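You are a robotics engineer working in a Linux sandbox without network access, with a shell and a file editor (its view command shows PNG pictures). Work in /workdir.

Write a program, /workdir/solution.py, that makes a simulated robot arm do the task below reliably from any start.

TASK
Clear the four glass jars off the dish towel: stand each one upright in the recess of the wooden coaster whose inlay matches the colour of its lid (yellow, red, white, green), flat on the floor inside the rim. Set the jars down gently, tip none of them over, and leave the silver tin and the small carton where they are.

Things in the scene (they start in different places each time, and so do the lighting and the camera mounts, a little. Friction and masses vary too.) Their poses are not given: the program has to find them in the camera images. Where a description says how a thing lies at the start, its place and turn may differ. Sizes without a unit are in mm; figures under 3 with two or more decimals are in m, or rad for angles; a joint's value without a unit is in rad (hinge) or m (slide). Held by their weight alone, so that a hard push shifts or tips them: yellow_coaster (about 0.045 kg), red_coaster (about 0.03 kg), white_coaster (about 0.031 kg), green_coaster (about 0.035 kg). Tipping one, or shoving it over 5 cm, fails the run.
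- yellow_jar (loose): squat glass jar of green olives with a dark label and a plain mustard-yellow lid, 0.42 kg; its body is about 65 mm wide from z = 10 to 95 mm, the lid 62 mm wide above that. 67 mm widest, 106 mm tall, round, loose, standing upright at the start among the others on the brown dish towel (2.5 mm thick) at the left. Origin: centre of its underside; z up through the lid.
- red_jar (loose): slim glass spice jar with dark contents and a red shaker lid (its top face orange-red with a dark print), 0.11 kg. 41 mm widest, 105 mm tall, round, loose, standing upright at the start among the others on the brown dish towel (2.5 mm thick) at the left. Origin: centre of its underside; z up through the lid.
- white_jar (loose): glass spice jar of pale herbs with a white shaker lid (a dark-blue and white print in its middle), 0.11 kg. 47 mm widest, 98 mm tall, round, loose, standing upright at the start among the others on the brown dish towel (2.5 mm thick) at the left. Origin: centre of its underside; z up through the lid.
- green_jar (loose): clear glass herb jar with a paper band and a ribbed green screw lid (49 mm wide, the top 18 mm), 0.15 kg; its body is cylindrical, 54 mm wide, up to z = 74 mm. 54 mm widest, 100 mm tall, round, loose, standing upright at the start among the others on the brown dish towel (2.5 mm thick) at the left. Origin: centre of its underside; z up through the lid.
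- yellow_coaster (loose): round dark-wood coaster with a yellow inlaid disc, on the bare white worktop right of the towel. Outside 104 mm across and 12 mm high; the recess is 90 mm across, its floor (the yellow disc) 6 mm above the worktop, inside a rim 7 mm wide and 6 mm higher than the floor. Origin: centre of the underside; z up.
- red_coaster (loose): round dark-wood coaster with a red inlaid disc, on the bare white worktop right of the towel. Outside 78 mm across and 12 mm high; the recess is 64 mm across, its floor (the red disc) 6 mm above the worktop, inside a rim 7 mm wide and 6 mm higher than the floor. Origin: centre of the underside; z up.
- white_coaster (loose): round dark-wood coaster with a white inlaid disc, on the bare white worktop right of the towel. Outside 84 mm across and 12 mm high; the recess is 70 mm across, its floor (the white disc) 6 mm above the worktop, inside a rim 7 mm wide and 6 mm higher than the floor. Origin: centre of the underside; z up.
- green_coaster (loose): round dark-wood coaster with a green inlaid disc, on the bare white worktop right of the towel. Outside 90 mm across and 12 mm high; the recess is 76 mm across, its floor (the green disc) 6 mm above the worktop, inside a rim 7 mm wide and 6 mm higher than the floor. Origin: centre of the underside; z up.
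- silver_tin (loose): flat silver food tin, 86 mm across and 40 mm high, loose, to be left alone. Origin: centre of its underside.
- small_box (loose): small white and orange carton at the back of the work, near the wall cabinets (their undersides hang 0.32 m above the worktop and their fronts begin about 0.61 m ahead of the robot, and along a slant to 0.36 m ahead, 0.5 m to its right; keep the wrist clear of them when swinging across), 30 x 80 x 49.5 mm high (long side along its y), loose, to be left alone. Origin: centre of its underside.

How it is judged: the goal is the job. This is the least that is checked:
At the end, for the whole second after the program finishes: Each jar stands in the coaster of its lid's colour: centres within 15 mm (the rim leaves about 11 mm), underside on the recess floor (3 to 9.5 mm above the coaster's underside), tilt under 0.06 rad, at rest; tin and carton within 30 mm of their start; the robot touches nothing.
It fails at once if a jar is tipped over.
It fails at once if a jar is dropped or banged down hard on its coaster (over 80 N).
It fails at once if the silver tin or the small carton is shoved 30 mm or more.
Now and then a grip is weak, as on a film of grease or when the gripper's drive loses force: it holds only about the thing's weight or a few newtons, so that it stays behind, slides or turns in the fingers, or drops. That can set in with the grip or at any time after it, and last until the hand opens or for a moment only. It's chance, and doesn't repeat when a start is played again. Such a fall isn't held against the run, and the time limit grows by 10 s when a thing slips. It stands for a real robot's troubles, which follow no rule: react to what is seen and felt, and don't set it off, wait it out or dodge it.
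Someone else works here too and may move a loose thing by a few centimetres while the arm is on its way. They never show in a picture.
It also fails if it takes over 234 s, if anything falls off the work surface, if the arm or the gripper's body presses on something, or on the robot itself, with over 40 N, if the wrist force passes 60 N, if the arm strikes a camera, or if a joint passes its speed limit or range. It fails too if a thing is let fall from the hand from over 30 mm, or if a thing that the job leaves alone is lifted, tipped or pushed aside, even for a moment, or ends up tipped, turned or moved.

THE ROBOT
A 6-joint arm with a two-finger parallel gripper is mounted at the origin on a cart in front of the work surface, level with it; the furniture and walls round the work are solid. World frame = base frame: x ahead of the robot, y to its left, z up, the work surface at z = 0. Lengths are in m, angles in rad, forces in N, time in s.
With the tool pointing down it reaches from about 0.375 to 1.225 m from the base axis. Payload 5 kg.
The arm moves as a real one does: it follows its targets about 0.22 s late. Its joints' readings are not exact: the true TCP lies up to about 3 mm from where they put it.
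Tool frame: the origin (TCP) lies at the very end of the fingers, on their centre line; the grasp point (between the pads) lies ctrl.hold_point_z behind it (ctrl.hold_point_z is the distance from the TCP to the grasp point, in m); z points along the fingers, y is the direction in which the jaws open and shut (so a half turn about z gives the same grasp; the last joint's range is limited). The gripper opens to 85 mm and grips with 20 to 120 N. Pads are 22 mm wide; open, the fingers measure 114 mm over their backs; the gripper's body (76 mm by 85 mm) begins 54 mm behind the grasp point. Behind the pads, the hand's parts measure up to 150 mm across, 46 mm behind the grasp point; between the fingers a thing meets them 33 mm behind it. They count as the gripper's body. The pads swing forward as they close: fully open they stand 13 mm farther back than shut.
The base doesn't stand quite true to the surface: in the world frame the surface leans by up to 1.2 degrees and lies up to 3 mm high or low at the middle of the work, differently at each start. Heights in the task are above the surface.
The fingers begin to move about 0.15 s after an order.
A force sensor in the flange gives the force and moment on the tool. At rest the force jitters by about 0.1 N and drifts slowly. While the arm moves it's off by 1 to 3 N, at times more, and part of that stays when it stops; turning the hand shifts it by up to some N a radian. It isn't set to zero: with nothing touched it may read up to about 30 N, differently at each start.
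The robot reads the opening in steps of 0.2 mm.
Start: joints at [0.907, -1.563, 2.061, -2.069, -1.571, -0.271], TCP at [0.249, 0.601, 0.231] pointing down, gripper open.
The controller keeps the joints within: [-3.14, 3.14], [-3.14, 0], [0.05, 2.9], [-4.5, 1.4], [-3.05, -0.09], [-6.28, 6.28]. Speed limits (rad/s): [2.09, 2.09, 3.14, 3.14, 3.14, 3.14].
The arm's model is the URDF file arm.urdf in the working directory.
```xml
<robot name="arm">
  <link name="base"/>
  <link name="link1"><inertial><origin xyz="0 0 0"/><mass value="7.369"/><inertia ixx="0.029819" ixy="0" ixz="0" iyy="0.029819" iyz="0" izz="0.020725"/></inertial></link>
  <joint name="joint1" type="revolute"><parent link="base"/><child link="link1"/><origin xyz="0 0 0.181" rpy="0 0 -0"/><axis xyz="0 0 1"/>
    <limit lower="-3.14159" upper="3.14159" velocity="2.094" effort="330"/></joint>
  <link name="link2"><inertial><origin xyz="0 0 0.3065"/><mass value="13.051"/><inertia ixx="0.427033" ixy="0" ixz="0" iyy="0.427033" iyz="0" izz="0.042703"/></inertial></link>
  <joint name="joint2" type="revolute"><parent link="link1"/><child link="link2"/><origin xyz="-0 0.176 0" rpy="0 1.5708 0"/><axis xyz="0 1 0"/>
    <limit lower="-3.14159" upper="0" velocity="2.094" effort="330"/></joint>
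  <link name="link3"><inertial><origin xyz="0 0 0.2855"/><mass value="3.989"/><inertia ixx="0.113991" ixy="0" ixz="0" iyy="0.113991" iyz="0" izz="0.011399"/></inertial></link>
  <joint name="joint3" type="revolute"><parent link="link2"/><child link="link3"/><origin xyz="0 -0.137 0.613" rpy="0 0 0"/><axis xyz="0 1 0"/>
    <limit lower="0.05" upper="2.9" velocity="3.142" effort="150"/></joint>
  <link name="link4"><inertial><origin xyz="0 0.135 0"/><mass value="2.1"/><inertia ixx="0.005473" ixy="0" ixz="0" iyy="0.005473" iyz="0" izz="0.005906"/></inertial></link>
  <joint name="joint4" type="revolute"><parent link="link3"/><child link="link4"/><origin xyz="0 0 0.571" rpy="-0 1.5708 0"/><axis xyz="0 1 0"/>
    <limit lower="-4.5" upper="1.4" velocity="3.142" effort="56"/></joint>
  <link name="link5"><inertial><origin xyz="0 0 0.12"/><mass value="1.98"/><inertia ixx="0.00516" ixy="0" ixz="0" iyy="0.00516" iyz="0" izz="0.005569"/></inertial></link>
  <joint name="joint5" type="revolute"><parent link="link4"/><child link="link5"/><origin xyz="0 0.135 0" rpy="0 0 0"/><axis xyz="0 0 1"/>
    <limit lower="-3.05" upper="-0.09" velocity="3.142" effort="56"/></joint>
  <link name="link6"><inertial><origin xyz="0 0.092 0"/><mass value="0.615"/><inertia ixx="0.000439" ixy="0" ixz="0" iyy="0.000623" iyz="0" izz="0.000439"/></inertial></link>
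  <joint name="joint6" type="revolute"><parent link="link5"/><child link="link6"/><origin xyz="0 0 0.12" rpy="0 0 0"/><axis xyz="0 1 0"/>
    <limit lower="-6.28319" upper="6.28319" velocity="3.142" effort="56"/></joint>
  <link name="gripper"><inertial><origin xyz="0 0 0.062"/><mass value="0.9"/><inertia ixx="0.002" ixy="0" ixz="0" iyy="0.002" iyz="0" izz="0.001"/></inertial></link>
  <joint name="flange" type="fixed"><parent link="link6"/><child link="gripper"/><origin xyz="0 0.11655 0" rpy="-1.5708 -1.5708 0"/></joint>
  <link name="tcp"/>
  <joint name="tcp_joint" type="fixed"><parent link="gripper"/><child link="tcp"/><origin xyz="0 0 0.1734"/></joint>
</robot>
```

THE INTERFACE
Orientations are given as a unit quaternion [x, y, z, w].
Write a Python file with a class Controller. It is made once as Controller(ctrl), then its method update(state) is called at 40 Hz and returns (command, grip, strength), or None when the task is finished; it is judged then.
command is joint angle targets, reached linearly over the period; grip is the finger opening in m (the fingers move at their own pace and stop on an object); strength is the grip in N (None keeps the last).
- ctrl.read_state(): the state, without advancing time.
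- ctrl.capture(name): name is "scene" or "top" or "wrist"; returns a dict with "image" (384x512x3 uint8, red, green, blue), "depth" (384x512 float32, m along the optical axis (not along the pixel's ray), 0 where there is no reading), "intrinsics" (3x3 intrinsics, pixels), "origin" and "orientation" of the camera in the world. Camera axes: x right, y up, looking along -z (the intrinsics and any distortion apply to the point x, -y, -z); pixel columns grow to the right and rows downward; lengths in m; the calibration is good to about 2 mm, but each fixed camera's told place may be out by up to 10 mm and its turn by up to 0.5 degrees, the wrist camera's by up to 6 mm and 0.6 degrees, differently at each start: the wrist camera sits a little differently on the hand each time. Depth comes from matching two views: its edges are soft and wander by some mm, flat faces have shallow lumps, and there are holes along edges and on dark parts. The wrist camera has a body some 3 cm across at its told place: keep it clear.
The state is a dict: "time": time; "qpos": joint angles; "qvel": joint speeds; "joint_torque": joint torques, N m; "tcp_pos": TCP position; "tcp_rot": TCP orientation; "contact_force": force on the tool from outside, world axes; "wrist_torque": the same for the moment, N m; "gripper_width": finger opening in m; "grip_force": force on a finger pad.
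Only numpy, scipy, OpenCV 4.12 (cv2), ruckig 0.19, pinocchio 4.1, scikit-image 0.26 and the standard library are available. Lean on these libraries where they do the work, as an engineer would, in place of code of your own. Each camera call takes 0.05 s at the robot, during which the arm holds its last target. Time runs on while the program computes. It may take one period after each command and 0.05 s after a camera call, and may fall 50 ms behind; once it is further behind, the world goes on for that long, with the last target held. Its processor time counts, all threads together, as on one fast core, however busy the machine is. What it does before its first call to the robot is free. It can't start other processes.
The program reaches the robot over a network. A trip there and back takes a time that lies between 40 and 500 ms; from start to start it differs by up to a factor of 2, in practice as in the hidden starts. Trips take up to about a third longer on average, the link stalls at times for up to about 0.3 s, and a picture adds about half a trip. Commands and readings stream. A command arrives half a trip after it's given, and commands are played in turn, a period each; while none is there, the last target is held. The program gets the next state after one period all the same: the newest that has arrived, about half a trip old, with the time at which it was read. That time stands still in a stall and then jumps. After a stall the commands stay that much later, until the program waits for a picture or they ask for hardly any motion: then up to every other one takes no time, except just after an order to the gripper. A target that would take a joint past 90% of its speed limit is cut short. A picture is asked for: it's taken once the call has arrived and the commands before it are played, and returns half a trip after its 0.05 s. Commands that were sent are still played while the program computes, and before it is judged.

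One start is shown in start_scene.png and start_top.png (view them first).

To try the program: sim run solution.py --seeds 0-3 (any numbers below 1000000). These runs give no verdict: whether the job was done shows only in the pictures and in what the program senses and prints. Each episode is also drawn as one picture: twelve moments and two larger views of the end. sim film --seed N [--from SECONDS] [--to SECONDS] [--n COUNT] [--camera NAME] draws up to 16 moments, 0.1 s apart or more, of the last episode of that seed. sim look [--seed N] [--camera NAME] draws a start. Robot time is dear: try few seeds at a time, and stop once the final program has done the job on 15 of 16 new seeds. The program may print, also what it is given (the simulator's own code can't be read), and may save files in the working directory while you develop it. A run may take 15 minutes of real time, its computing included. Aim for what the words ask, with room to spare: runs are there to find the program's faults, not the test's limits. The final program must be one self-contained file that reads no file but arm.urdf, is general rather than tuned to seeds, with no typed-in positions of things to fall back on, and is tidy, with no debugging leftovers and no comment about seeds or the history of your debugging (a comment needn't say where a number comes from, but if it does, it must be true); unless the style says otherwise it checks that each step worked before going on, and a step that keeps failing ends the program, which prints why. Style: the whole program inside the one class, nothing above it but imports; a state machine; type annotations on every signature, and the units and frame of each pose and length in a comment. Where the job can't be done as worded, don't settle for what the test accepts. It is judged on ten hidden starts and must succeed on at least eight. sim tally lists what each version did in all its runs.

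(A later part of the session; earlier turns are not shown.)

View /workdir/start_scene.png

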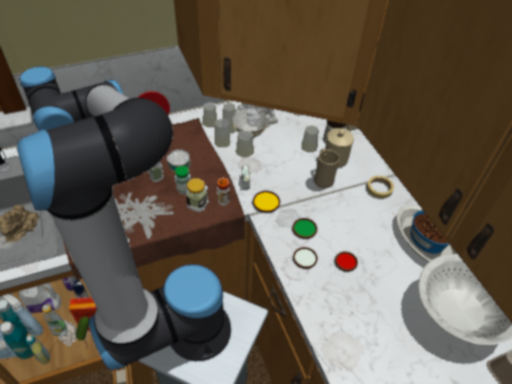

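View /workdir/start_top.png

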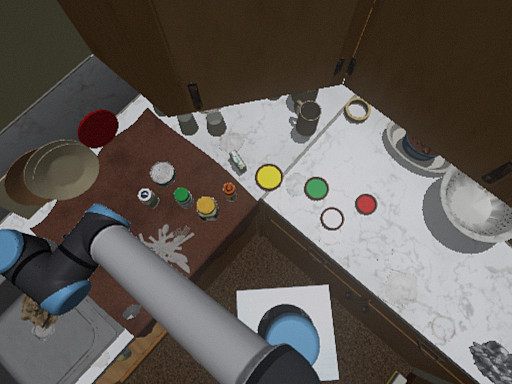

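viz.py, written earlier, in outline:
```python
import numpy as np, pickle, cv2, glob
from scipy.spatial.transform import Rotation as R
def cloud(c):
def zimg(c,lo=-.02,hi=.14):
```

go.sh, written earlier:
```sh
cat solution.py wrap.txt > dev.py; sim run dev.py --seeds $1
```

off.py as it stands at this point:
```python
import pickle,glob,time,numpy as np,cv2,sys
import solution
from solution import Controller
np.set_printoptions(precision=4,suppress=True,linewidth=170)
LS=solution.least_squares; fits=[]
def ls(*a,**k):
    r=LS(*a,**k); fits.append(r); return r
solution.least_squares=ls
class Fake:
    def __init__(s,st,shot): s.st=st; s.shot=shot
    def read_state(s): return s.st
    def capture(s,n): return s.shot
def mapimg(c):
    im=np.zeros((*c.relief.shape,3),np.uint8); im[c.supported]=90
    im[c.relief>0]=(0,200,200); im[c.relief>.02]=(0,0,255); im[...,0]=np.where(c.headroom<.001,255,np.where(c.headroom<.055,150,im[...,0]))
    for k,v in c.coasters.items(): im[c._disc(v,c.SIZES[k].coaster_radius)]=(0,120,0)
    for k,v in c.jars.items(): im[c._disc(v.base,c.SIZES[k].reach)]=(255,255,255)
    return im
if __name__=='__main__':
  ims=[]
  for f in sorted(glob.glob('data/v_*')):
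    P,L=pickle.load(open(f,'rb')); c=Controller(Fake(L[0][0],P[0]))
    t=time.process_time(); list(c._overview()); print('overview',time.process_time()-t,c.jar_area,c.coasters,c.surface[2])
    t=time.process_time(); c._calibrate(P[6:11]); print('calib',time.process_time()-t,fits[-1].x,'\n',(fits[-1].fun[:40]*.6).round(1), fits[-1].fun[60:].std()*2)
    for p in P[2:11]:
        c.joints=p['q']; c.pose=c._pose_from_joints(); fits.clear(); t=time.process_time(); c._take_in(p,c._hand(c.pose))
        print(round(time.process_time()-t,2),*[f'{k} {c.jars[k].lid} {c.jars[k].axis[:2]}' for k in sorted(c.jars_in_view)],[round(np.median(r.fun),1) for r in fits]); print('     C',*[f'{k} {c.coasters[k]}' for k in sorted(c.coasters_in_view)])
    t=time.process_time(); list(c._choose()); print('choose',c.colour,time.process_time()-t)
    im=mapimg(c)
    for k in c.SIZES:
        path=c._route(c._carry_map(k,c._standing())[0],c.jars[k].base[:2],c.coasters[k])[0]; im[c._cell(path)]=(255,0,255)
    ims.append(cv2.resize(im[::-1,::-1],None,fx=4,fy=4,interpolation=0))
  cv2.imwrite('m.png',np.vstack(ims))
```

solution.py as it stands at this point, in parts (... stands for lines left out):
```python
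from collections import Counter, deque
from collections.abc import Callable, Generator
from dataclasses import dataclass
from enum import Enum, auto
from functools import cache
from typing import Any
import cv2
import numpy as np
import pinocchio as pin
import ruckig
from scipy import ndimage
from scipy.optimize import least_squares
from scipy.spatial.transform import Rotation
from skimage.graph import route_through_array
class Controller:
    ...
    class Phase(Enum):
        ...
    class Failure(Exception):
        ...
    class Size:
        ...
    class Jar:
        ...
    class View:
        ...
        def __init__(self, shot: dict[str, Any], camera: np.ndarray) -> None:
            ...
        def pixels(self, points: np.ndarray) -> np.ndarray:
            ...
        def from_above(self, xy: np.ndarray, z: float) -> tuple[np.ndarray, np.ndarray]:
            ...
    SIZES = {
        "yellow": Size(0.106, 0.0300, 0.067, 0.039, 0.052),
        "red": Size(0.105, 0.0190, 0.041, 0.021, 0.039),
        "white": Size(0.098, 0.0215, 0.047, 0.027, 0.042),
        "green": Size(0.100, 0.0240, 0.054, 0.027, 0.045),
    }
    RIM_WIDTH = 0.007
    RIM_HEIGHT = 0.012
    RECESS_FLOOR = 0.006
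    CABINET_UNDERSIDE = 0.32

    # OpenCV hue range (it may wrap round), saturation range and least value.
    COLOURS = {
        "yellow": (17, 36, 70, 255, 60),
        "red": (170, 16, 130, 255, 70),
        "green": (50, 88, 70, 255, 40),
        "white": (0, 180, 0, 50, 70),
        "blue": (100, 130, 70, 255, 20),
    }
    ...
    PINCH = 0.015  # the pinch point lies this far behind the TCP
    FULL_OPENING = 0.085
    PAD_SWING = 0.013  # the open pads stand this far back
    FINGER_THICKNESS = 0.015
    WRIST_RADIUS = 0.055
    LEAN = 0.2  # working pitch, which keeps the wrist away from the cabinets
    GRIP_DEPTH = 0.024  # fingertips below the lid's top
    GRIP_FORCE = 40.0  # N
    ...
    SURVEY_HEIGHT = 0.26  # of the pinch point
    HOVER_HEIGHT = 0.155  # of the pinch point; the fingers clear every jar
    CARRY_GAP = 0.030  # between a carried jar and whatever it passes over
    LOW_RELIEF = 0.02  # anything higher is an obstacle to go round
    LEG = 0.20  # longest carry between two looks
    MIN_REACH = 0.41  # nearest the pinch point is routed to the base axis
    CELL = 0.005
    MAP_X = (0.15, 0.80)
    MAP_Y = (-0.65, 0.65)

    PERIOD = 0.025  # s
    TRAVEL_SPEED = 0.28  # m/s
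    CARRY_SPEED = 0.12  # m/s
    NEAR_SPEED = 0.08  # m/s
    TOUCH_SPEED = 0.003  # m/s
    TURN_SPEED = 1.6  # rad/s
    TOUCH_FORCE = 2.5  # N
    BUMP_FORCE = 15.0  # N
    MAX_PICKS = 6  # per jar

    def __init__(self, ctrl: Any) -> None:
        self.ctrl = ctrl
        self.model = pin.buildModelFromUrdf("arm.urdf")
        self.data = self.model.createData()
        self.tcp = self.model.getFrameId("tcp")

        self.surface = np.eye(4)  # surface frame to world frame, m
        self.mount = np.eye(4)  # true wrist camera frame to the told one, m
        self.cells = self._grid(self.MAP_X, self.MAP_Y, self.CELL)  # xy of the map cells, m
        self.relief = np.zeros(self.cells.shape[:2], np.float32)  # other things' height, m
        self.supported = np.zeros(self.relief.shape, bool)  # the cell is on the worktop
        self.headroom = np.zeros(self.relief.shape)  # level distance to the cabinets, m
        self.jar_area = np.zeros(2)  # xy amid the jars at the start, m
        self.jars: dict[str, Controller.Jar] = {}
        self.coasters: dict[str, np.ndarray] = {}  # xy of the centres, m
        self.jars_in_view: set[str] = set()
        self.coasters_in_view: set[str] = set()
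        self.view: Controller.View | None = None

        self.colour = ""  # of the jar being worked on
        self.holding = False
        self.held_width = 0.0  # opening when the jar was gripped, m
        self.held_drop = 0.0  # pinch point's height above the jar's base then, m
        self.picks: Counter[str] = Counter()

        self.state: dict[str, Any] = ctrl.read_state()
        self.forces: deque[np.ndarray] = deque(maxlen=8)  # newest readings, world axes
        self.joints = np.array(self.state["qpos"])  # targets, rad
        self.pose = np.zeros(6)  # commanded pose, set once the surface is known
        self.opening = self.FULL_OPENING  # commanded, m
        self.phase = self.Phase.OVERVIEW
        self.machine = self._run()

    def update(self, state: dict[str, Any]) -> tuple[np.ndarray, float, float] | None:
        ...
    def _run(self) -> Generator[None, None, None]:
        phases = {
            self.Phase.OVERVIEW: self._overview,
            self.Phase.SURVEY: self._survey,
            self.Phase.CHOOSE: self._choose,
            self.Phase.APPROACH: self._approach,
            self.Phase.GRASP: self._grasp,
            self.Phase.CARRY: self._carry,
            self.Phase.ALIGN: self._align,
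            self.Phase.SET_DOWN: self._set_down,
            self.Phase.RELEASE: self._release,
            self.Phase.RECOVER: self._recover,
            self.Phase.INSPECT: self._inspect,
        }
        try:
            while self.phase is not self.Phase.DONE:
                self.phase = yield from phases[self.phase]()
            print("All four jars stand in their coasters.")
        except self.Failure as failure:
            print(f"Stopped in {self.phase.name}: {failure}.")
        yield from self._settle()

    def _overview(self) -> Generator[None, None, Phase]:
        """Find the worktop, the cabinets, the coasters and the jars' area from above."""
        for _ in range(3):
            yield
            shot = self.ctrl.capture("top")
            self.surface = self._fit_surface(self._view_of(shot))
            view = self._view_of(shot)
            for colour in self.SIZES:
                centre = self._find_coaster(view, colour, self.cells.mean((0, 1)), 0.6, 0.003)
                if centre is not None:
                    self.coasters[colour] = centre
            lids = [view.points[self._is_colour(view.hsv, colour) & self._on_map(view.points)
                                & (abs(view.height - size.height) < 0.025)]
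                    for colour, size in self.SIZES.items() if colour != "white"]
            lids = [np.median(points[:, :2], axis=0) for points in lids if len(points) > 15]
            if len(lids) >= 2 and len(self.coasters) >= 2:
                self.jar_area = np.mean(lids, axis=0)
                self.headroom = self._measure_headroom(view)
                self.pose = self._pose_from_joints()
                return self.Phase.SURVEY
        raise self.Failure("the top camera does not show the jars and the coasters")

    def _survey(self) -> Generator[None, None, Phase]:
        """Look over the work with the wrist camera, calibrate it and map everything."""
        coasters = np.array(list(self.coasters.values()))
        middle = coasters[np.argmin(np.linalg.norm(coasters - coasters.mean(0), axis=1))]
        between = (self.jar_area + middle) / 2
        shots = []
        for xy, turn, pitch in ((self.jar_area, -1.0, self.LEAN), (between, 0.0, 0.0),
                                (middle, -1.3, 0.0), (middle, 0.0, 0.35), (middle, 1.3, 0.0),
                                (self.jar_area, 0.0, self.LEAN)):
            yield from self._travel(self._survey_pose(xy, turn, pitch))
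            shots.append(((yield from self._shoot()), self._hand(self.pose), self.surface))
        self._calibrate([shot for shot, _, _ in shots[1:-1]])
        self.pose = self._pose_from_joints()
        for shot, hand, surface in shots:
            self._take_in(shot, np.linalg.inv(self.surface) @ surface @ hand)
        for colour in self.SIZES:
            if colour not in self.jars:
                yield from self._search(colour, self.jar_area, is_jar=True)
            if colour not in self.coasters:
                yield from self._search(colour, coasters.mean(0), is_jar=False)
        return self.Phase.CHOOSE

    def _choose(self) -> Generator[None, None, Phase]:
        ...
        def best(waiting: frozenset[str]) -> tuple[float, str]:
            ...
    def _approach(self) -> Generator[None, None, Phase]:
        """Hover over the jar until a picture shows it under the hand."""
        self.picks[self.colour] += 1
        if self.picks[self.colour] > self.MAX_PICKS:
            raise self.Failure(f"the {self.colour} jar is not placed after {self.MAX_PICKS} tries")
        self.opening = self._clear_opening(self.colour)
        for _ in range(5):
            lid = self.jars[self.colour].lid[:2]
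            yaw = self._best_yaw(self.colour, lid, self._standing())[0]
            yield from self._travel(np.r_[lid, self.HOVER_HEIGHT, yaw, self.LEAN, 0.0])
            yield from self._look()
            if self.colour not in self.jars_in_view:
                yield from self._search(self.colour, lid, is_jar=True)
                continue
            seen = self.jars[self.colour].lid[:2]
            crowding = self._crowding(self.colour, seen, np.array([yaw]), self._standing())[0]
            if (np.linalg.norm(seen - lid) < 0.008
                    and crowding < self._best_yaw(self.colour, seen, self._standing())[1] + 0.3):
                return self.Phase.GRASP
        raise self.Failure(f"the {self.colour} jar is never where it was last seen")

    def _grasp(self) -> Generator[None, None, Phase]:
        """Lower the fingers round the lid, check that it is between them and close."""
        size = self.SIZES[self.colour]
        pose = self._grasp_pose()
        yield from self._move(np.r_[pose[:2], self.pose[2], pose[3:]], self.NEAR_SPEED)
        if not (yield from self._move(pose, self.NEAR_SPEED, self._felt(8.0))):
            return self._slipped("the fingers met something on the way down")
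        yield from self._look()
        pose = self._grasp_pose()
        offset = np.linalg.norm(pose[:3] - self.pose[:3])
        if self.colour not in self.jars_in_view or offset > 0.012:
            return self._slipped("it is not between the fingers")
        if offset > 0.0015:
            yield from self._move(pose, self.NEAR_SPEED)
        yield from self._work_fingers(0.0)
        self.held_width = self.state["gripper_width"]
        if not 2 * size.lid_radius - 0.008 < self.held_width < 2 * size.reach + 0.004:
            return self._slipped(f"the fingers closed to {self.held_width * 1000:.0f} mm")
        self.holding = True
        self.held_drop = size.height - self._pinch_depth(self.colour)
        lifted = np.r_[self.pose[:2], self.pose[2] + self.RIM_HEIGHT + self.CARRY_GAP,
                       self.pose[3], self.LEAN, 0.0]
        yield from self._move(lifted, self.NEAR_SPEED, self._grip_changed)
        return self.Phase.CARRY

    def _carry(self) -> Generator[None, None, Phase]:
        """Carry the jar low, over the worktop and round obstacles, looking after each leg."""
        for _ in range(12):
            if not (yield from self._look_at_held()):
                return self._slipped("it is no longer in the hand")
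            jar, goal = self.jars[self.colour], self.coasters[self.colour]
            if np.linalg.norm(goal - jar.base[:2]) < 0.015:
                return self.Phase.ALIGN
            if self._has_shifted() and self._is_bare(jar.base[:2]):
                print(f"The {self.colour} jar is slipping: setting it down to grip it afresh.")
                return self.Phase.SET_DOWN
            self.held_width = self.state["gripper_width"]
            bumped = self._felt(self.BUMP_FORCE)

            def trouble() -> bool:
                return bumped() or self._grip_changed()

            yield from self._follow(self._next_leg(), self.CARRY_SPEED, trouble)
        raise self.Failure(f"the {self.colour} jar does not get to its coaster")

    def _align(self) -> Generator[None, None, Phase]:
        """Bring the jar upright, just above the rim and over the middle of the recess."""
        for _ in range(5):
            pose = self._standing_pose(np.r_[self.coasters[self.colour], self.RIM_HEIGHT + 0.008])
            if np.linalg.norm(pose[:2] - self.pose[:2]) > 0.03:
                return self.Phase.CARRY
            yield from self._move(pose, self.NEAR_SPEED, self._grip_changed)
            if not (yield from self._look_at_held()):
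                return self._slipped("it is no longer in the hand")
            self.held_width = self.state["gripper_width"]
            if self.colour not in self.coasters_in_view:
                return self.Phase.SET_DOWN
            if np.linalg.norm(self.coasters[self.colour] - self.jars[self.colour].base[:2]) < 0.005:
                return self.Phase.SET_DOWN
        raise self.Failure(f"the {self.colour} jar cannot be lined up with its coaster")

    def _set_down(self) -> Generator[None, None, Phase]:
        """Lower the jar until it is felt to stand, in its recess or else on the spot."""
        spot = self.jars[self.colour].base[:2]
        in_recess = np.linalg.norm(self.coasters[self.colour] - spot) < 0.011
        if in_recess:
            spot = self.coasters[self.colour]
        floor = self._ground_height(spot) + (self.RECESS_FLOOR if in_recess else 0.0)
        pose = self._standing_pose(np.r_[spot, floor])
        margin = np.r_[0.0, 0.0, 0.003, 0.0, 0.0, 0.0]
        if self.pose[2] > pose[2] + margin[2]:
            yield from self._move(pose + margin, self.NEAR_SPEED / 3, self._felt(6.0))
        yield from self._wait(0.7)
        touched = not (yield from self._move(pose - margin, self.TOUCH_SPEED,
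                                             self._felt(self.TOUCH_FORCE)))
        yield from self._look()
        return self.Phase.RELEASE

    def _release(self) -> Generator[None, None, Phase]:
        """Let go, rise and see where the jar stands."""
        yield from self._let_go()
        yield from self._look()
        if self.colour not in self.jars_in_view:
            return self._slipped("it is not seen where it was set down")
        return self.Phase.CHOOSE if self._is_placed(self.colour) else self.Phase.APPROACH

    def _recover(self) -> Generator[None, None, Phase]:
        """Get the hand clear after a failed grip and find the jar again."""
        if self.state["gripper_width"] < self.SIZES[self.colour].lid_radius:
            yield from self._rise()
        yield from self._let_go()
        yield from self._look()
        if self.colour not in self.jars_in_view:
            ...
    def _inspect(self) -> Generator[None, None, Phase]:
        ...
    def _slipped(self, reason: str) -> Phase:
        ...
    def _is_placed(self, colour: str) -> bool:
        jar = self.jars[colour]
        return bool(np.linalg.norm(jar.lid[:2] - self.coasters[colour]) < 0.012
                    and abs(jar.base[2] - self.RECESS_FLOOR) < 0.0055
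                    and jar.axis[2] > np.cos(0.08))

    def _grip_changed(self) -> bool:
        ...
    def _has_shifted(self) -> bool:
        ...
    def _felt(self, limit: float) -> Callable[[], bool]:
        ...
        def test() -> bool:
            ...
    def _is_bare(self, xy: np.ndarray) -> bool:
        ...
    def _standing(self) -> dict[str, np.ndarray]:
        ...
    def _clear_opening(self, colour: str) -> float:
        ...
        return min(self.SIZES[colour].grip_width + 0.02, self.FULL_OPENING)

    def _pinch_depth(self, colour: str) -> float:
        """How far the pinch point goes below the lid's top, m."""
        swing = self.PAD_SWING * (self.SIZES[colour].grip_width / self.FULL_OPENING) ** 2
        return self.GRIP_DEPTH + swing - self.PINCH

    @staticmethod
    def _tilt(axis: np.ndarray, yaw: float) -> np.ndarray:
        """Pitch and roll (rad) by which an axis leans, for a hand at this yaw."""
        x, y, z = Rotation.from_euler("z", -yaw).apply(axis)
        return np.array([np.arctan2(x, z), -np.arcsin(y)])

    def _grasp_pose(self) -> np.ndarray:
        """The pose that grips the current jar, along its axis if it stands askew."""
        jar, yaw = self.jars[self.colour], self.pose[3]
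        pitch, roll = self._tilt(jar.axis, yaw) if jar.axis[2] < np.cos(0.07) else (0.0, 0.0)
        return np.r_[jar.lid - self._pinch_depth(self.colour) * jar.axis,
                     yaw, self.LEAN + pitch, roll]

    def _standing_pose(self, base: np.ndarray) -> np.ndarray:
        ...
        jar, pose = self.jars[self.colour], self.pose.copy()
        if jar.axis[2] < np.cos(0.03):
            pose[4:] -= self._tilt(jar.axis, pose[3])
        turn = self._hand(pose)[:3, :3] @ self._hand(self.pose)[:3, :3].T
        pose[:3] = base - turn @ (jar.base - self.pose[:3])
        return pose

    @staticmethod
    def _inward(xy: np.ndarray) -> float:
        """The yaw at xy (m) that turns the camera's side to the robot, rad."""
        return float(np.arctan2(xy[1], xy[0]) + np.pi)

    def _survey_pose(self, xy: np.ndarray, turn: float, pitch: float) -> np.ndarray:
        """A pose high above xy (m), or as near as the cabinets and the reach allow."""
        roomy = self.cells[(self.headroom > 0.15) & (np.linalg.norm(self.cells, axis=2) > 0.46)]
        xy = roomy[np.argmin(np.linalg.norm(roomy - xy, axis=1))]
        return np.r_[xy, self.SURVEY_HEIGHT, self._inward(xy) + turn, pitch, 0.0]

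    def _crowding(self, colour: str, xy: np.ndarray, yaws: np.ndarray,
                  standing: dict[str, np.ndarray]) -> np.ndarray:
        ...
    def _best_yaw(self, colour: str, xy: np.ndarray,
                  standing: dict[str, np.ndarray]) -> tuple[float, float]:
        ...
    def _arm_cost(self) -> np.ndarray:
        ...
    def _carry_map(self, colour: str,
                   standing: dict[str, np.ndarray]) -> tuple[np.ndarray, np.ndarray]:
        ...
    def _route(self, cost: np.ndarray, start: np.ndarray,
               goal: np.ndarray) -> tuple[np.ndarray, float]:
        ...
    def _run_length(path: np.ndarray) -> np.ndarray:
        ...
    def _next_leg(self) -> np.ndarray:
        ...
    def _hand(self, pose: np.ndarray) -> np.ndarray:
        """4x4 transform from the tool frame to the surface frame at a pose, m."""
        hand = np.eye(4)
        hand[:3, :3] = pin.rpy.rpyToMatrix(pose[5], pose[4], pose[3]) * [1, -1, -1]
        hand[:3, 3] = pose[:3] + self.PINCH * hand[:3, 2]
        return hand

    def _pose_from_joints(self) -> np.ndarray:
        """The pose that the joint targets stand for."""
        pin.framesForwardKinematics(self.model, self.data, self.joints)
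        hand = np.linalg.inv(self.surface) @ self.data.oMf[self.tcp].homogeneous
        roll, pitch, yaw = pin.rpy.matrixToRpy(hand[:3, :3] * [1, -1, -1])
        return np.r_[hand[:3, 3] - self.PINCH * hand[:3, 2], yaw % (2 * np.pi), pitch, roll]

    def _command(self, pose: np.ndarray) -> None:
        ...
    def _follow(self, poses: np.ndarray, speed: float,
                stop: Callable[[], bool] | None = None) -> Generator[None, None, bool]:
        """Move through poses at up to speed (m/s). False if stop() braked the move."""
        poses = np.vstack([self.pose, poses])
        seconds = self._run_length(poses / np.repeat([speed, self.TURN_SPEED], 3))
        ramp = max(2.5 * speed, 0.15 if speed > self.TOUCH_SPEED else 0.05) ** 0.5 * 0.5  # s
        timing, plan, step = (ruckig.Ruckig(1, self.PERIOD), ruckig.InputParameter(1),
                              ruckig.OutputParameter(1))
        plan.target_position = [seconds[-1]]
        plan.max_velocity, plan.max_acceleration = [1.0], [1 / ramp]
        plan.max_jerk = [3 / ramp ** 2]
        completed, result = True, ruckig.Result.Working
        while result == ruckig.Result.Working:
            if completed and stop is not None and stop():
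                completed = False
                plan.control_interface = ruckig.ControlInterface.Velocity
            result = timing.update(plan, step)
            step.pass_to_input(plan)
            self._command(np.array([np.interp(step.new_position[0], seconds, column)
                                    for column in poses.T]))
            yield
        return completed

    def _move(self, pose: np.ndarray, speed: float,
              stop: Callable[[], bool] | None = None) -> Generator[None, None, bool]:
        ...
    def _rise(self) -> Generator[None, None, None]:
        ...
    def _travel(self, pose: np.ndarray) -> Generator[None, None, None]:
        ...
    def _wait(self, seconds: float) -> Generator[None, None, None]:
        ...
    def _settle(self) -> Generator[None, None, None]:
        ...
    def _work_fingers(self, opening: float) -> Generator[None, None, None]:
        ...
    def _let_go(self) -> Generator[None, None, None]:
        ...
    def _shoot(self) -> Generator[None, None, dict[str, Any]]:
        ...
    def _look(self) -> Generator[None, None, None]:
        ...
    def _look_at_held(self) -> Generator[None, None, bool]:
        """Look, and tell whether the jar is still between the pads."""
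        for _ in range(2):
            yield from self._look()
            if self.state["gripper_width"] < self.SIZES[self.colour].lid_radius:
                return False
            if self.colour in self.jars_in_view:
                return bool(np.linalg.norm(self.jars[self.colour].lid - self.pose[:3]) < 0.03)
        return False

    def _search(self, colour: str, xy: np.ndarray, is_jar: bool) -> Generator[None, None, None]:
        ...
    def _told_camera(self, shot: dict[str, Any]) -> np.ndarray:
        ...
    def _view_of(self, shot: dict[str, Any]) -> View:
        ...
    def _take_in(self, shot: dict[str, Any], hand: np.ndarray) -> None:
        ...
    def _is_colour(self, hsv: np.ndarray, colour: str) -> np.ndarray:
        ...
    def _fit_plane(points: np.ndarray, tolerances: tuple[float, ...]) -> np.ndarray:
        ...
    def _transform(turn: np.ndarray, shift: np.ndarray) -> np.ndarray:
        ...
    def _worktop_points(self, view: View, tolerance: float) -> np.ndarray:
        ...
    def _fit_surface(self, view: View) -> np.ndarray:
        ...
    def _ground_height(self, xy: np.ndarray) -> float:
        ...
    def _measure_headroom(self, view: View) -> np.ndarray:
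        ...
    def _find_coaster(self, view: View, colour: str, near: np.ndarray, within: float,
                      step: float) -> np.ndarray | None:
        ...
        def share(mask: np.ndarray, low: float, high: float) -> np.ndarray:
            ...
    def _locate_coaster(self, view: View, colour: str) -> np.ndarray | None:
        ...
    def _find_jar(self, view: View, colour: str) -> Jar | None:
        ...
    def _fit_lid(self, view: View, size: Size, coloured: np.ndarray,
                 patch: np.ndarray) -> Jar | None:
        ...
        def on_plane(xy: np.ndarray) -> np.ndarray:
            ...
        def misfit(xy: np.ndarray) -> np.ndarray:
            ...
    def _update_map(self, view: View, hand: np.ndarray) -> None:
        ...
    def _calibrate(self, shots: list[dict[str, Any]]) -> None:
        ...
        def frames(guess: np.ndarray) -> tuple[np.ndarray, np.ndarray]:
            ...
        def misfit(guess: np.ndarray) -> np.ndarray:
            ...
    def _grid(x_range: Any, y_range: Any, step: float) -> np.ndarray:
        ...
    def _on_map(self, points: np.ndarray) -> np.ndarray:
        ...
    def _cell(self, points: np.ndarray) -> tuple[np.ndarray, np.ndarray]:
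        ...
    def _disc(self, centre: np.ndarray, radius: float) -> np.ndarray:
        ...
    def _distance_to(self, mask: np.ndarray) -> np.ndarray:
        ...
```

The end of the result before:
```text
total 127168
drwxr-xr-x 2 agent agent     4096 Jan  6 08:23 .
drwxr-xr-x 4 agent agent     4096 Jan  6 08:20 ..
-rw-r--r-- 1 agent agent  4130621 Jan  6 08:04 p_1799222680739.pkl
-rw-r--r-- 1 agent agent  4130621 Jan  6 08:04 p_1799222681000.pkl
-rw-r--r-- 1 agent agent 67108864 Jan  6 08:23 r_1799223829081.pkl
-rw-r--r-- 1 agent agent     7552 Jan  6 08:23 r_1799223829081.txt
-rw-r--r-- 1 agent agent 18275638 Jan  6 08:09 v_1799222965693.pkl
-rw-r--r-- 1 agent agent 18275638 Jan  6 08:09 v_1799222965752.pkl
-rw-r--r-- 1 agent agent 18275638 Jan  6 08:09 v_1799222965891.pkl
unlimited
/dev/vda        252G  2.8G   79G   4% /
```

```bash
cd /workdir; rm data/r_*; python - <<'E'
s=open('solution.py').read()
a=s.index("    def _align(self)"); b=s.index("    def _release(self)")
s=s[:a]+'''    def _align(self) -> Generator[None, None, Phase]:
        """Bring the jar upright, just above the rim and over the middle of the recess."""
        # A coaster that the jar hides shows from higher up.
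        height = self.RIM_HEIGHT + (0.008 if self.colour in self.coasters_in_view else 0.09)
        pose = self._standing_pose(np.r_[self.coasters[self.colour], height])
        yield from self._move(pose, self.NEAR_SPEED, self._grip_changed)
        if not (yield from self._look_at_held()):
            return self._try_again("it is no longer in the hand")
        base = self.jars[self.colour].base
        offset = np.linalg.norm(self.coasters[self.colour] - base[:2])
        if offset > 0.015:
            return self.Phase.CARRY
        ready = self.colour in self.coasters_in_view and base[2] < self.CARRY_GAP
        return self.Phase.SET_DOWN if ready and offset < 0.006 else self.Phase.ALIGN

    def _set_down(self) -> Generator[None, None, Phase]:
        """Lower the jar until it is felt to stand, in its recess or else on the spot."""
        spot = self.jars[self.colour].base[:2]
        in_recess = np.linalg.norm(self.coasters[self.colour] - spot) < self.RECESS_PLAY
        if in_recess:
            spot = self.coasters[self.colour]
        floor = self._ground_height(spot) + (self.RECESS_FLOOR if in_recess else 0.0)
        pose = self._standing_pose(np.r_[spot, floor])
        if self.pose[2] > pose[2] + 0.0015:
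            yield from self._move(self._raised(pose, 0.0015), self.NEAR_SPEED / 4, self._felt(6.0))
        yield from self._settle()
        touched = not (yield from self._move(self._raised(self.pose, -0.0045), self.TOUCH_SPEED,
                                             self._felt(self.TOUCH_FORCE)))
        if touched:  # The readings lag, so the arm was sent on past the touch.
            overshoot = self._pose_of(self.state["qpos"])[2] - self.pose[2]
            yield from self._move(self._raised(self.pose, overshoot), self.NEAR_SPEED / 4)
        if not (yield from self._look_at_held()):
            return self._try_again("it is no longer in the hand")
        base = self.jars[self.colour].base
        if base[2] < floor + 0.003:
            return self.Phase.RELEASE
        if not touched:
            return self.Phase.SET_DOWN
        print(f"The {self.colour} jar met something above the floor: lifting it off.")
        yield from self._move(self._raised(self.pose, self.CARRY_GAP), self.NEAR_SPEED)
        return self.Phase.CARRY

'''+s[b:]
s=s.replace("_slipped(","_try_again(")
s=s.replace('''        self.picks[self.colour] += 1
        if self.picks[self.colour] > self.MAX_PICKS:
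            raise self.Failure(f"the {self.colour} jar is not placed after {self.MAX_PICKS} tries")
''','')
s=s.replace("        self.picks: Counter[str] = Counter()\n","")
s=s.replace("MAX_PICKS = 6  # per jar","MAX_TRIES = 8  # of any one phase for any one jar")
s=s.replace('''        try:
            while self.phase is not self.Phase.DONE:
''','''        tries: Counter[tuple[Controller.Phase, str]] = Counter()
        try:
            while self.phase is not self.Phase.DONE:
                tries[self.phase, self.colour] += 1
                if tries[self.phase, self.colour] > self.MAX_TRIES:
                    raise self.Failure(f"this step keeps failing for the {self.colour} jar")
''')
s=s.replace("TOUCH_SPEED = 0.003","TOUCH_SPEED = 0.0008").replace("TOUCH_FORCE = 2.5","TOUCH_FORCE = 2.0")
s=s.replace("    RECESS_FLOOR = 0.006\n","    RECESS_FLOOR = 0.006\n    RECESS_PLAY = 0.012  # farthest off centre that a jar stands inside the rim\n")
s=s.replace("self.coasters[colour]) < 0.012","self.coasters[colour]) < self.RECESS_PLAY")
s=s.replace("self._pose_from_joints()","self._pose_of(self.joints)")
s=s.replace('''    def _pose_from_joints(self) -> np.ndarray:
        """The pose that the joint targets stand for."""
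        pin.framesForwardKinematics(self.model, self.data, self.joints)''','''    @staticmethod
    def _raised(pose: np.ndarray, height: float) -> np.ndarray:
        """A pose moved up by height, m."""
        return pose + np.array([0.0, 0.0, height, 0.0, 0.0, 0.0])

    def _pose_of(self, joints: np.ndarray) -> np.ndarray:
        """The pose that joint angles (rad) stand for."""
        pin.framesForwardKinematics(self.model, self.data, joints)''')
s=s.replace('''        ramp = max(2.5 * speed, 0.15 if speed > self.TOUCH_SPEED else 0.05) ** 0.5 * 0.5  # s
''','''        ramp = 0.05 + 0.7 * speed ** 0.5  # s, to get up to speed
''')
s=s.replace('''            if self.colour in self.jars_in_view:
                return bool(np.linalg.norm(self.jars[self.colour].lid - self.pose[:3]) < 0.03)''','''            self.held_width = self.state["gripper_width"]
            if self.colour in self.jars_in_view:
                return bool(np.linalg.norm(self.jars[self.colour].lid - self.pose[:3]) < 0.03)''')
s=s.replace('''            self.held_width = self.state["gripper_width"]
            bumped''','''            bumped''')
s=s.replace("# opening when the jar was gripped, m","# opening when the grip was last checked, m")
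s=s.replace("# pinch point's height above the jar's base then, m","# pinch point's height above the base of the jar as gripped, m")
open('solution.py','w').write(s)
w=open('wrap.txt').read().replace('_slipped','_try_again')
w=w.replace("dict(shot=shot,","dict(shot={**shot,'depth':(shot['depth']*2e4).clip(0,65535).astype(np.uint16)},").replace("_pk.dump((s.L,s.S),open(n+'.pkl','wb'))","_pk.dump(s.L,open(n+'.pkl','wb')); [_pk.dump(x,open(n+f'_{i}.shot','wb')) for i,x in enumerate(s.S)]")
open('wrap.txt','w').write(w)
E
sed -i 's/c._pose_from_joints()/c._pose_of(c.joints)/' off.py
cat > pl.py <<'E'
from viz import *
import sys
L=pickle.load(open(sys.argv[1]+'.pkl','rb')); a,b=map(float,sys.argv[2:4]) if len(sys.argv)>2 else (0,999)
L=[l for l in L if a<=l[0]['time']<=b]; t=np.array([l[0]['time'] for l in L]); F=np.array([l[0]['contact_force'] for l in L])
cv2.imwrite('m.png',plot(t,[('fz',F[:,2]),('fx',F[:,0]),('fy',F[:,1]),('w',[l[0]['gripper_width'] for l in L]),('gf',[l[0]['grip_force'] for l in L]),('z',[l[0]['tcp_pos'][2] for l in L]),('zc',[l[1][2] for l in L]),('y',[l[0]['tcp_pos'][1] for l in L])]))
E
sh go.sh 0-3; grep -h -A1 'CARRY' data/r_*.txt | grep look | cut -c1-170
```

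```text
seed 0: ran (153.91 s, 1.87 s of it while the program computed)
  peaks (forces smoothed over 0.04 s; joint_speed as a share of its limit): {'wrist_N': 14.26, 'joint_speed': 0.53}
  printed:
    t=79.7 RELEASE Trying the red jar again: it is not seen where it was set down.
    All four jars stand in their coasters.
    data/r_1799224121540 end {'yellow': ([1.4, 0.3], 7.7), 'red': ([-1.1, -1.2], 6.8), 'white': ([0.9, -0.3], 6.8), 'green': ([1.7, -1.0], 6.9)}
seed 1: ran (150.56 s, 1.56 s of it while the program computed)
  peaks (forces smoothed over 0.04 s; joint_speed as a share of its limit): {'wrist_N': 27.27, 'joint_speed': 0.51}
  printed:
    The yellow jar is slipping: setting it down to grip it afresh.
    t=131.9 moved coaster white [0.0069 0.0683] CARRY yellow
    t=134.8 moved coaster white [-0.0068 -0.0687] CARRY yellow
    All four jars stand in their coasters.
    data/r_1799224159708 end {'yellow': ([0.6, 0.4], 5.8), 'red': ([1.0, -2.3], 6.5), 'white': ([-0.1, 1.0], 5.6), 'green': ([-0.0, 0.4], 6.1)}
seed 2: ran (167.31 s, 1.6 s of it while the program computed)
  peaks (forces smoothed over 0.04 s; joint_speed as a share of its limit): {'wrist_N': 15.13, 'joint_speed': 0.53}; upsets: ['yellow_jar was moved 19 mm at 20.6 s']
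  printed:
    t=21.6 moved jar yellow [ 0.0162 -0.0093 -0.0005] APPROACH yellow
    The green jar is slipping: setting it down to grip it afresh.
    All four jars stand in their coasters.
    data/r_1799224142641 end {'yellow': ([1.7, 0.5], 5.9), 'red': ([-1.8, 0.4], 6.8), 'white': ([-0.7, -1.6], 7.0), 'green': ([0.0, 0.4], 5.3)}
seed 3: ran (150.76 s, 1.74 s of it while the program computed)
  peaks (forces smoothed over 0.04 s; joint_speed as a share of its limit): {'wrist_N': 17.85, 'joint_speed': 0.52}; upsets: ['yellow_jar was moved 25 mm at 2.4 s']
  printed:
    t=26.5 CARRY Trying the green jar again: it is no longer in the hand.
    All four jars stand in their coasters.
    data/r_1799224127577 end {'yellow': ([1.6, -2.0], 6.1), 'red': ([-1.7, -0.2], 6.5), 'white': ([-1.8, -0.9], 6.5), 'green': ([-1.1, 1.1], 5.6)}
seed 0 drawn, picture: /workdir/pics/film_10_0.png
seed 1 drawn, picture: /workdir/pics/film_10_1.png
seed 2 drawn, picture: /workdir/pics/film_10_2.png
seed 3 drawn, picture: /workdir/pics/film_10_3.png
4 run
  28.1   look#8 pose [0.4641 0.2347 0.1331 3.6099 0.2    0.    ] w 0.0618 Jry C qe 0.0004 lid-pinch [-0.4  1.5 15.4] ax [0.0084 0.0063] basez 42.5
  57.4   look#17 pose [0.3654 0.2407 0.1369 3.7218 0.2    0.    ] w 0.0399 Jr C qe 0.0001 lid-pinch [-0.7  0.5 11.6] ax [-0.0054  0.007 ] basez 43.5
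  95.5   look#30 pose [0.5257 0.2981 0.1287 3.6601 0.2    0.    ] w 0.0447 Jw C qe 0.0001 lid-pinch [-0.8  0.9 12.4] ax [0.0027 0.0004] basez 43.1
 124.5   look#39 pose [0.5937 0.3867 0.129  3.7201 0.2    0.    ] w 0.0479 Jg C qe 0.0002 lid-pinch [-1.4  0.5 13.6] ax [-0.0021 -0.0008] basez 42.7
  26.5   look#8 pose [0.4127 0.1747 0.1282 3.5429 0.2    0.    ] w 0.0000 Jgy Cw qe 0.0000 lid-pinch [  6.3   3.8 -27.7] ax [-0.0153 -0.0078] basez 0.4
  36.3   look#12 pose [0.4192 0.1785 0.1281 3.5446 0.2    0.    ] w 0.0479 Jgy Cw qe 0.0002 lid-pinch [-1.   0.8 12.9] ax [-0.0001 -0.0024] basez 41.0
  65.2   look#21 pose [0.4081 0.332  0.1311 3.8233 0.2    0.    ] w 0.0646 Jry C qe 0.0005 lid-pinch [-0.9  1.2 14.8] ax [0.017  0.0089] basez 39.9
  98.5   look#31 pose [0.5047 0.2725 0.1355 3.6351 0.2    0.    ] w 0.0399 Jrw C qe 0.0001 lid-pinch [-0.9  0.6 11.2] ax [-0.014   0.0052] basez 41.6
 126.5   look#40 pose [0.4969 0.4236 0.1266 3.8465 0.2    0.    ] w 0.0447 Jw C qe 0.0001 lid-pinch [-0.9  0.4 11.9] ax [-0.0028 -0.0046] basez 40.6
  28.8   look#9 pose [0.4501 0.2247 0.1321 3.6057 0.2    0.    ] w 0.0627 Jwy Cg qe 0.0005 lid-pinch [-0.4  0.4 15. ] ax [0.0076 0.006 ] basez 41.1
  56.2   look#17 pose [0.4371 0.43   0.1266 3.9165 0.2    0.    ] w 0.0447 Jrw C qe 0.0001 lid-pinch [-0.6  0.2 12. ] ax [0.0037 0.0024] basez 40.7
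  92.3   look#28 pose [0.5794 0.333  0.1356 3.6646 0.2    0.    ] w 0.0399 Jgr C qe 0.0001 lid-pinch [-1.  -0.1 11.4] ax [-0.0093  0.0004] basez 41.9
 128.0   look#39 pose [0.5269 0.2654 0.1282 3.6072 0.2    0.    ] w 0.0473 Jg C qe 0.0001 lid-pinch [-0.2  0.9  8.9] ax [0.0051 0.0029] basez 37.1
 145.6   look#44 pose [0.5263 0.2665 0.1282 3.6104 0.2    0.    ] w 0.0479 Jg C qe 0.0001 lid-pinch [-1.   0.5 13.3] ax [-0.0054 -0.0021] basez 41.4
  27.2   look#8 pose [ 0.4938  0.1576  0.1281  2.929   0.2    -0.    ] w 0.0450 Jgw Cwy qe 0.0001 lid-pinch [-0.3  1.4 12. ] ax [-0.0077 -0.0018] basez 42.1 coaster-lid [
  51.3   look#16 pose [0.4386 0.223  0.1284 3.6097 0.2    0.    ] w 0.0482 Jgr Cy qe 0.0002 lid-pinch [-1.   1.3 13.1] ax [-0.0003  0.0026] basez 41.6
  82.5   look#26 pose [0.3895 0.3228 0.1356 3.8326 0.2    0.    ] w 0.0401 Jr C qe 0.0001 lid-pinch [-1.1  0.5 11.5] ax [-0.0119  0.0075] basez 42.0
 112.4   look#36 pose [0.5038 0.3623 0.1044 3.7669 0.2    0.    ] w 0.0661 Jy C qe 0.0003 lid-pinch [ 0.9  2.9 12.4] ax [0.0015 0.005 ] basez 10.8
 127.3   look#41 pose [0.5043 0.3654 0.0931 3.7684 0.2    0.    ] w 0.0659 Jy C qe 0.0003 lid-pinch [ 2.   4.1 13.8] ax [0.0001 0.0023] basez 0.9
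```

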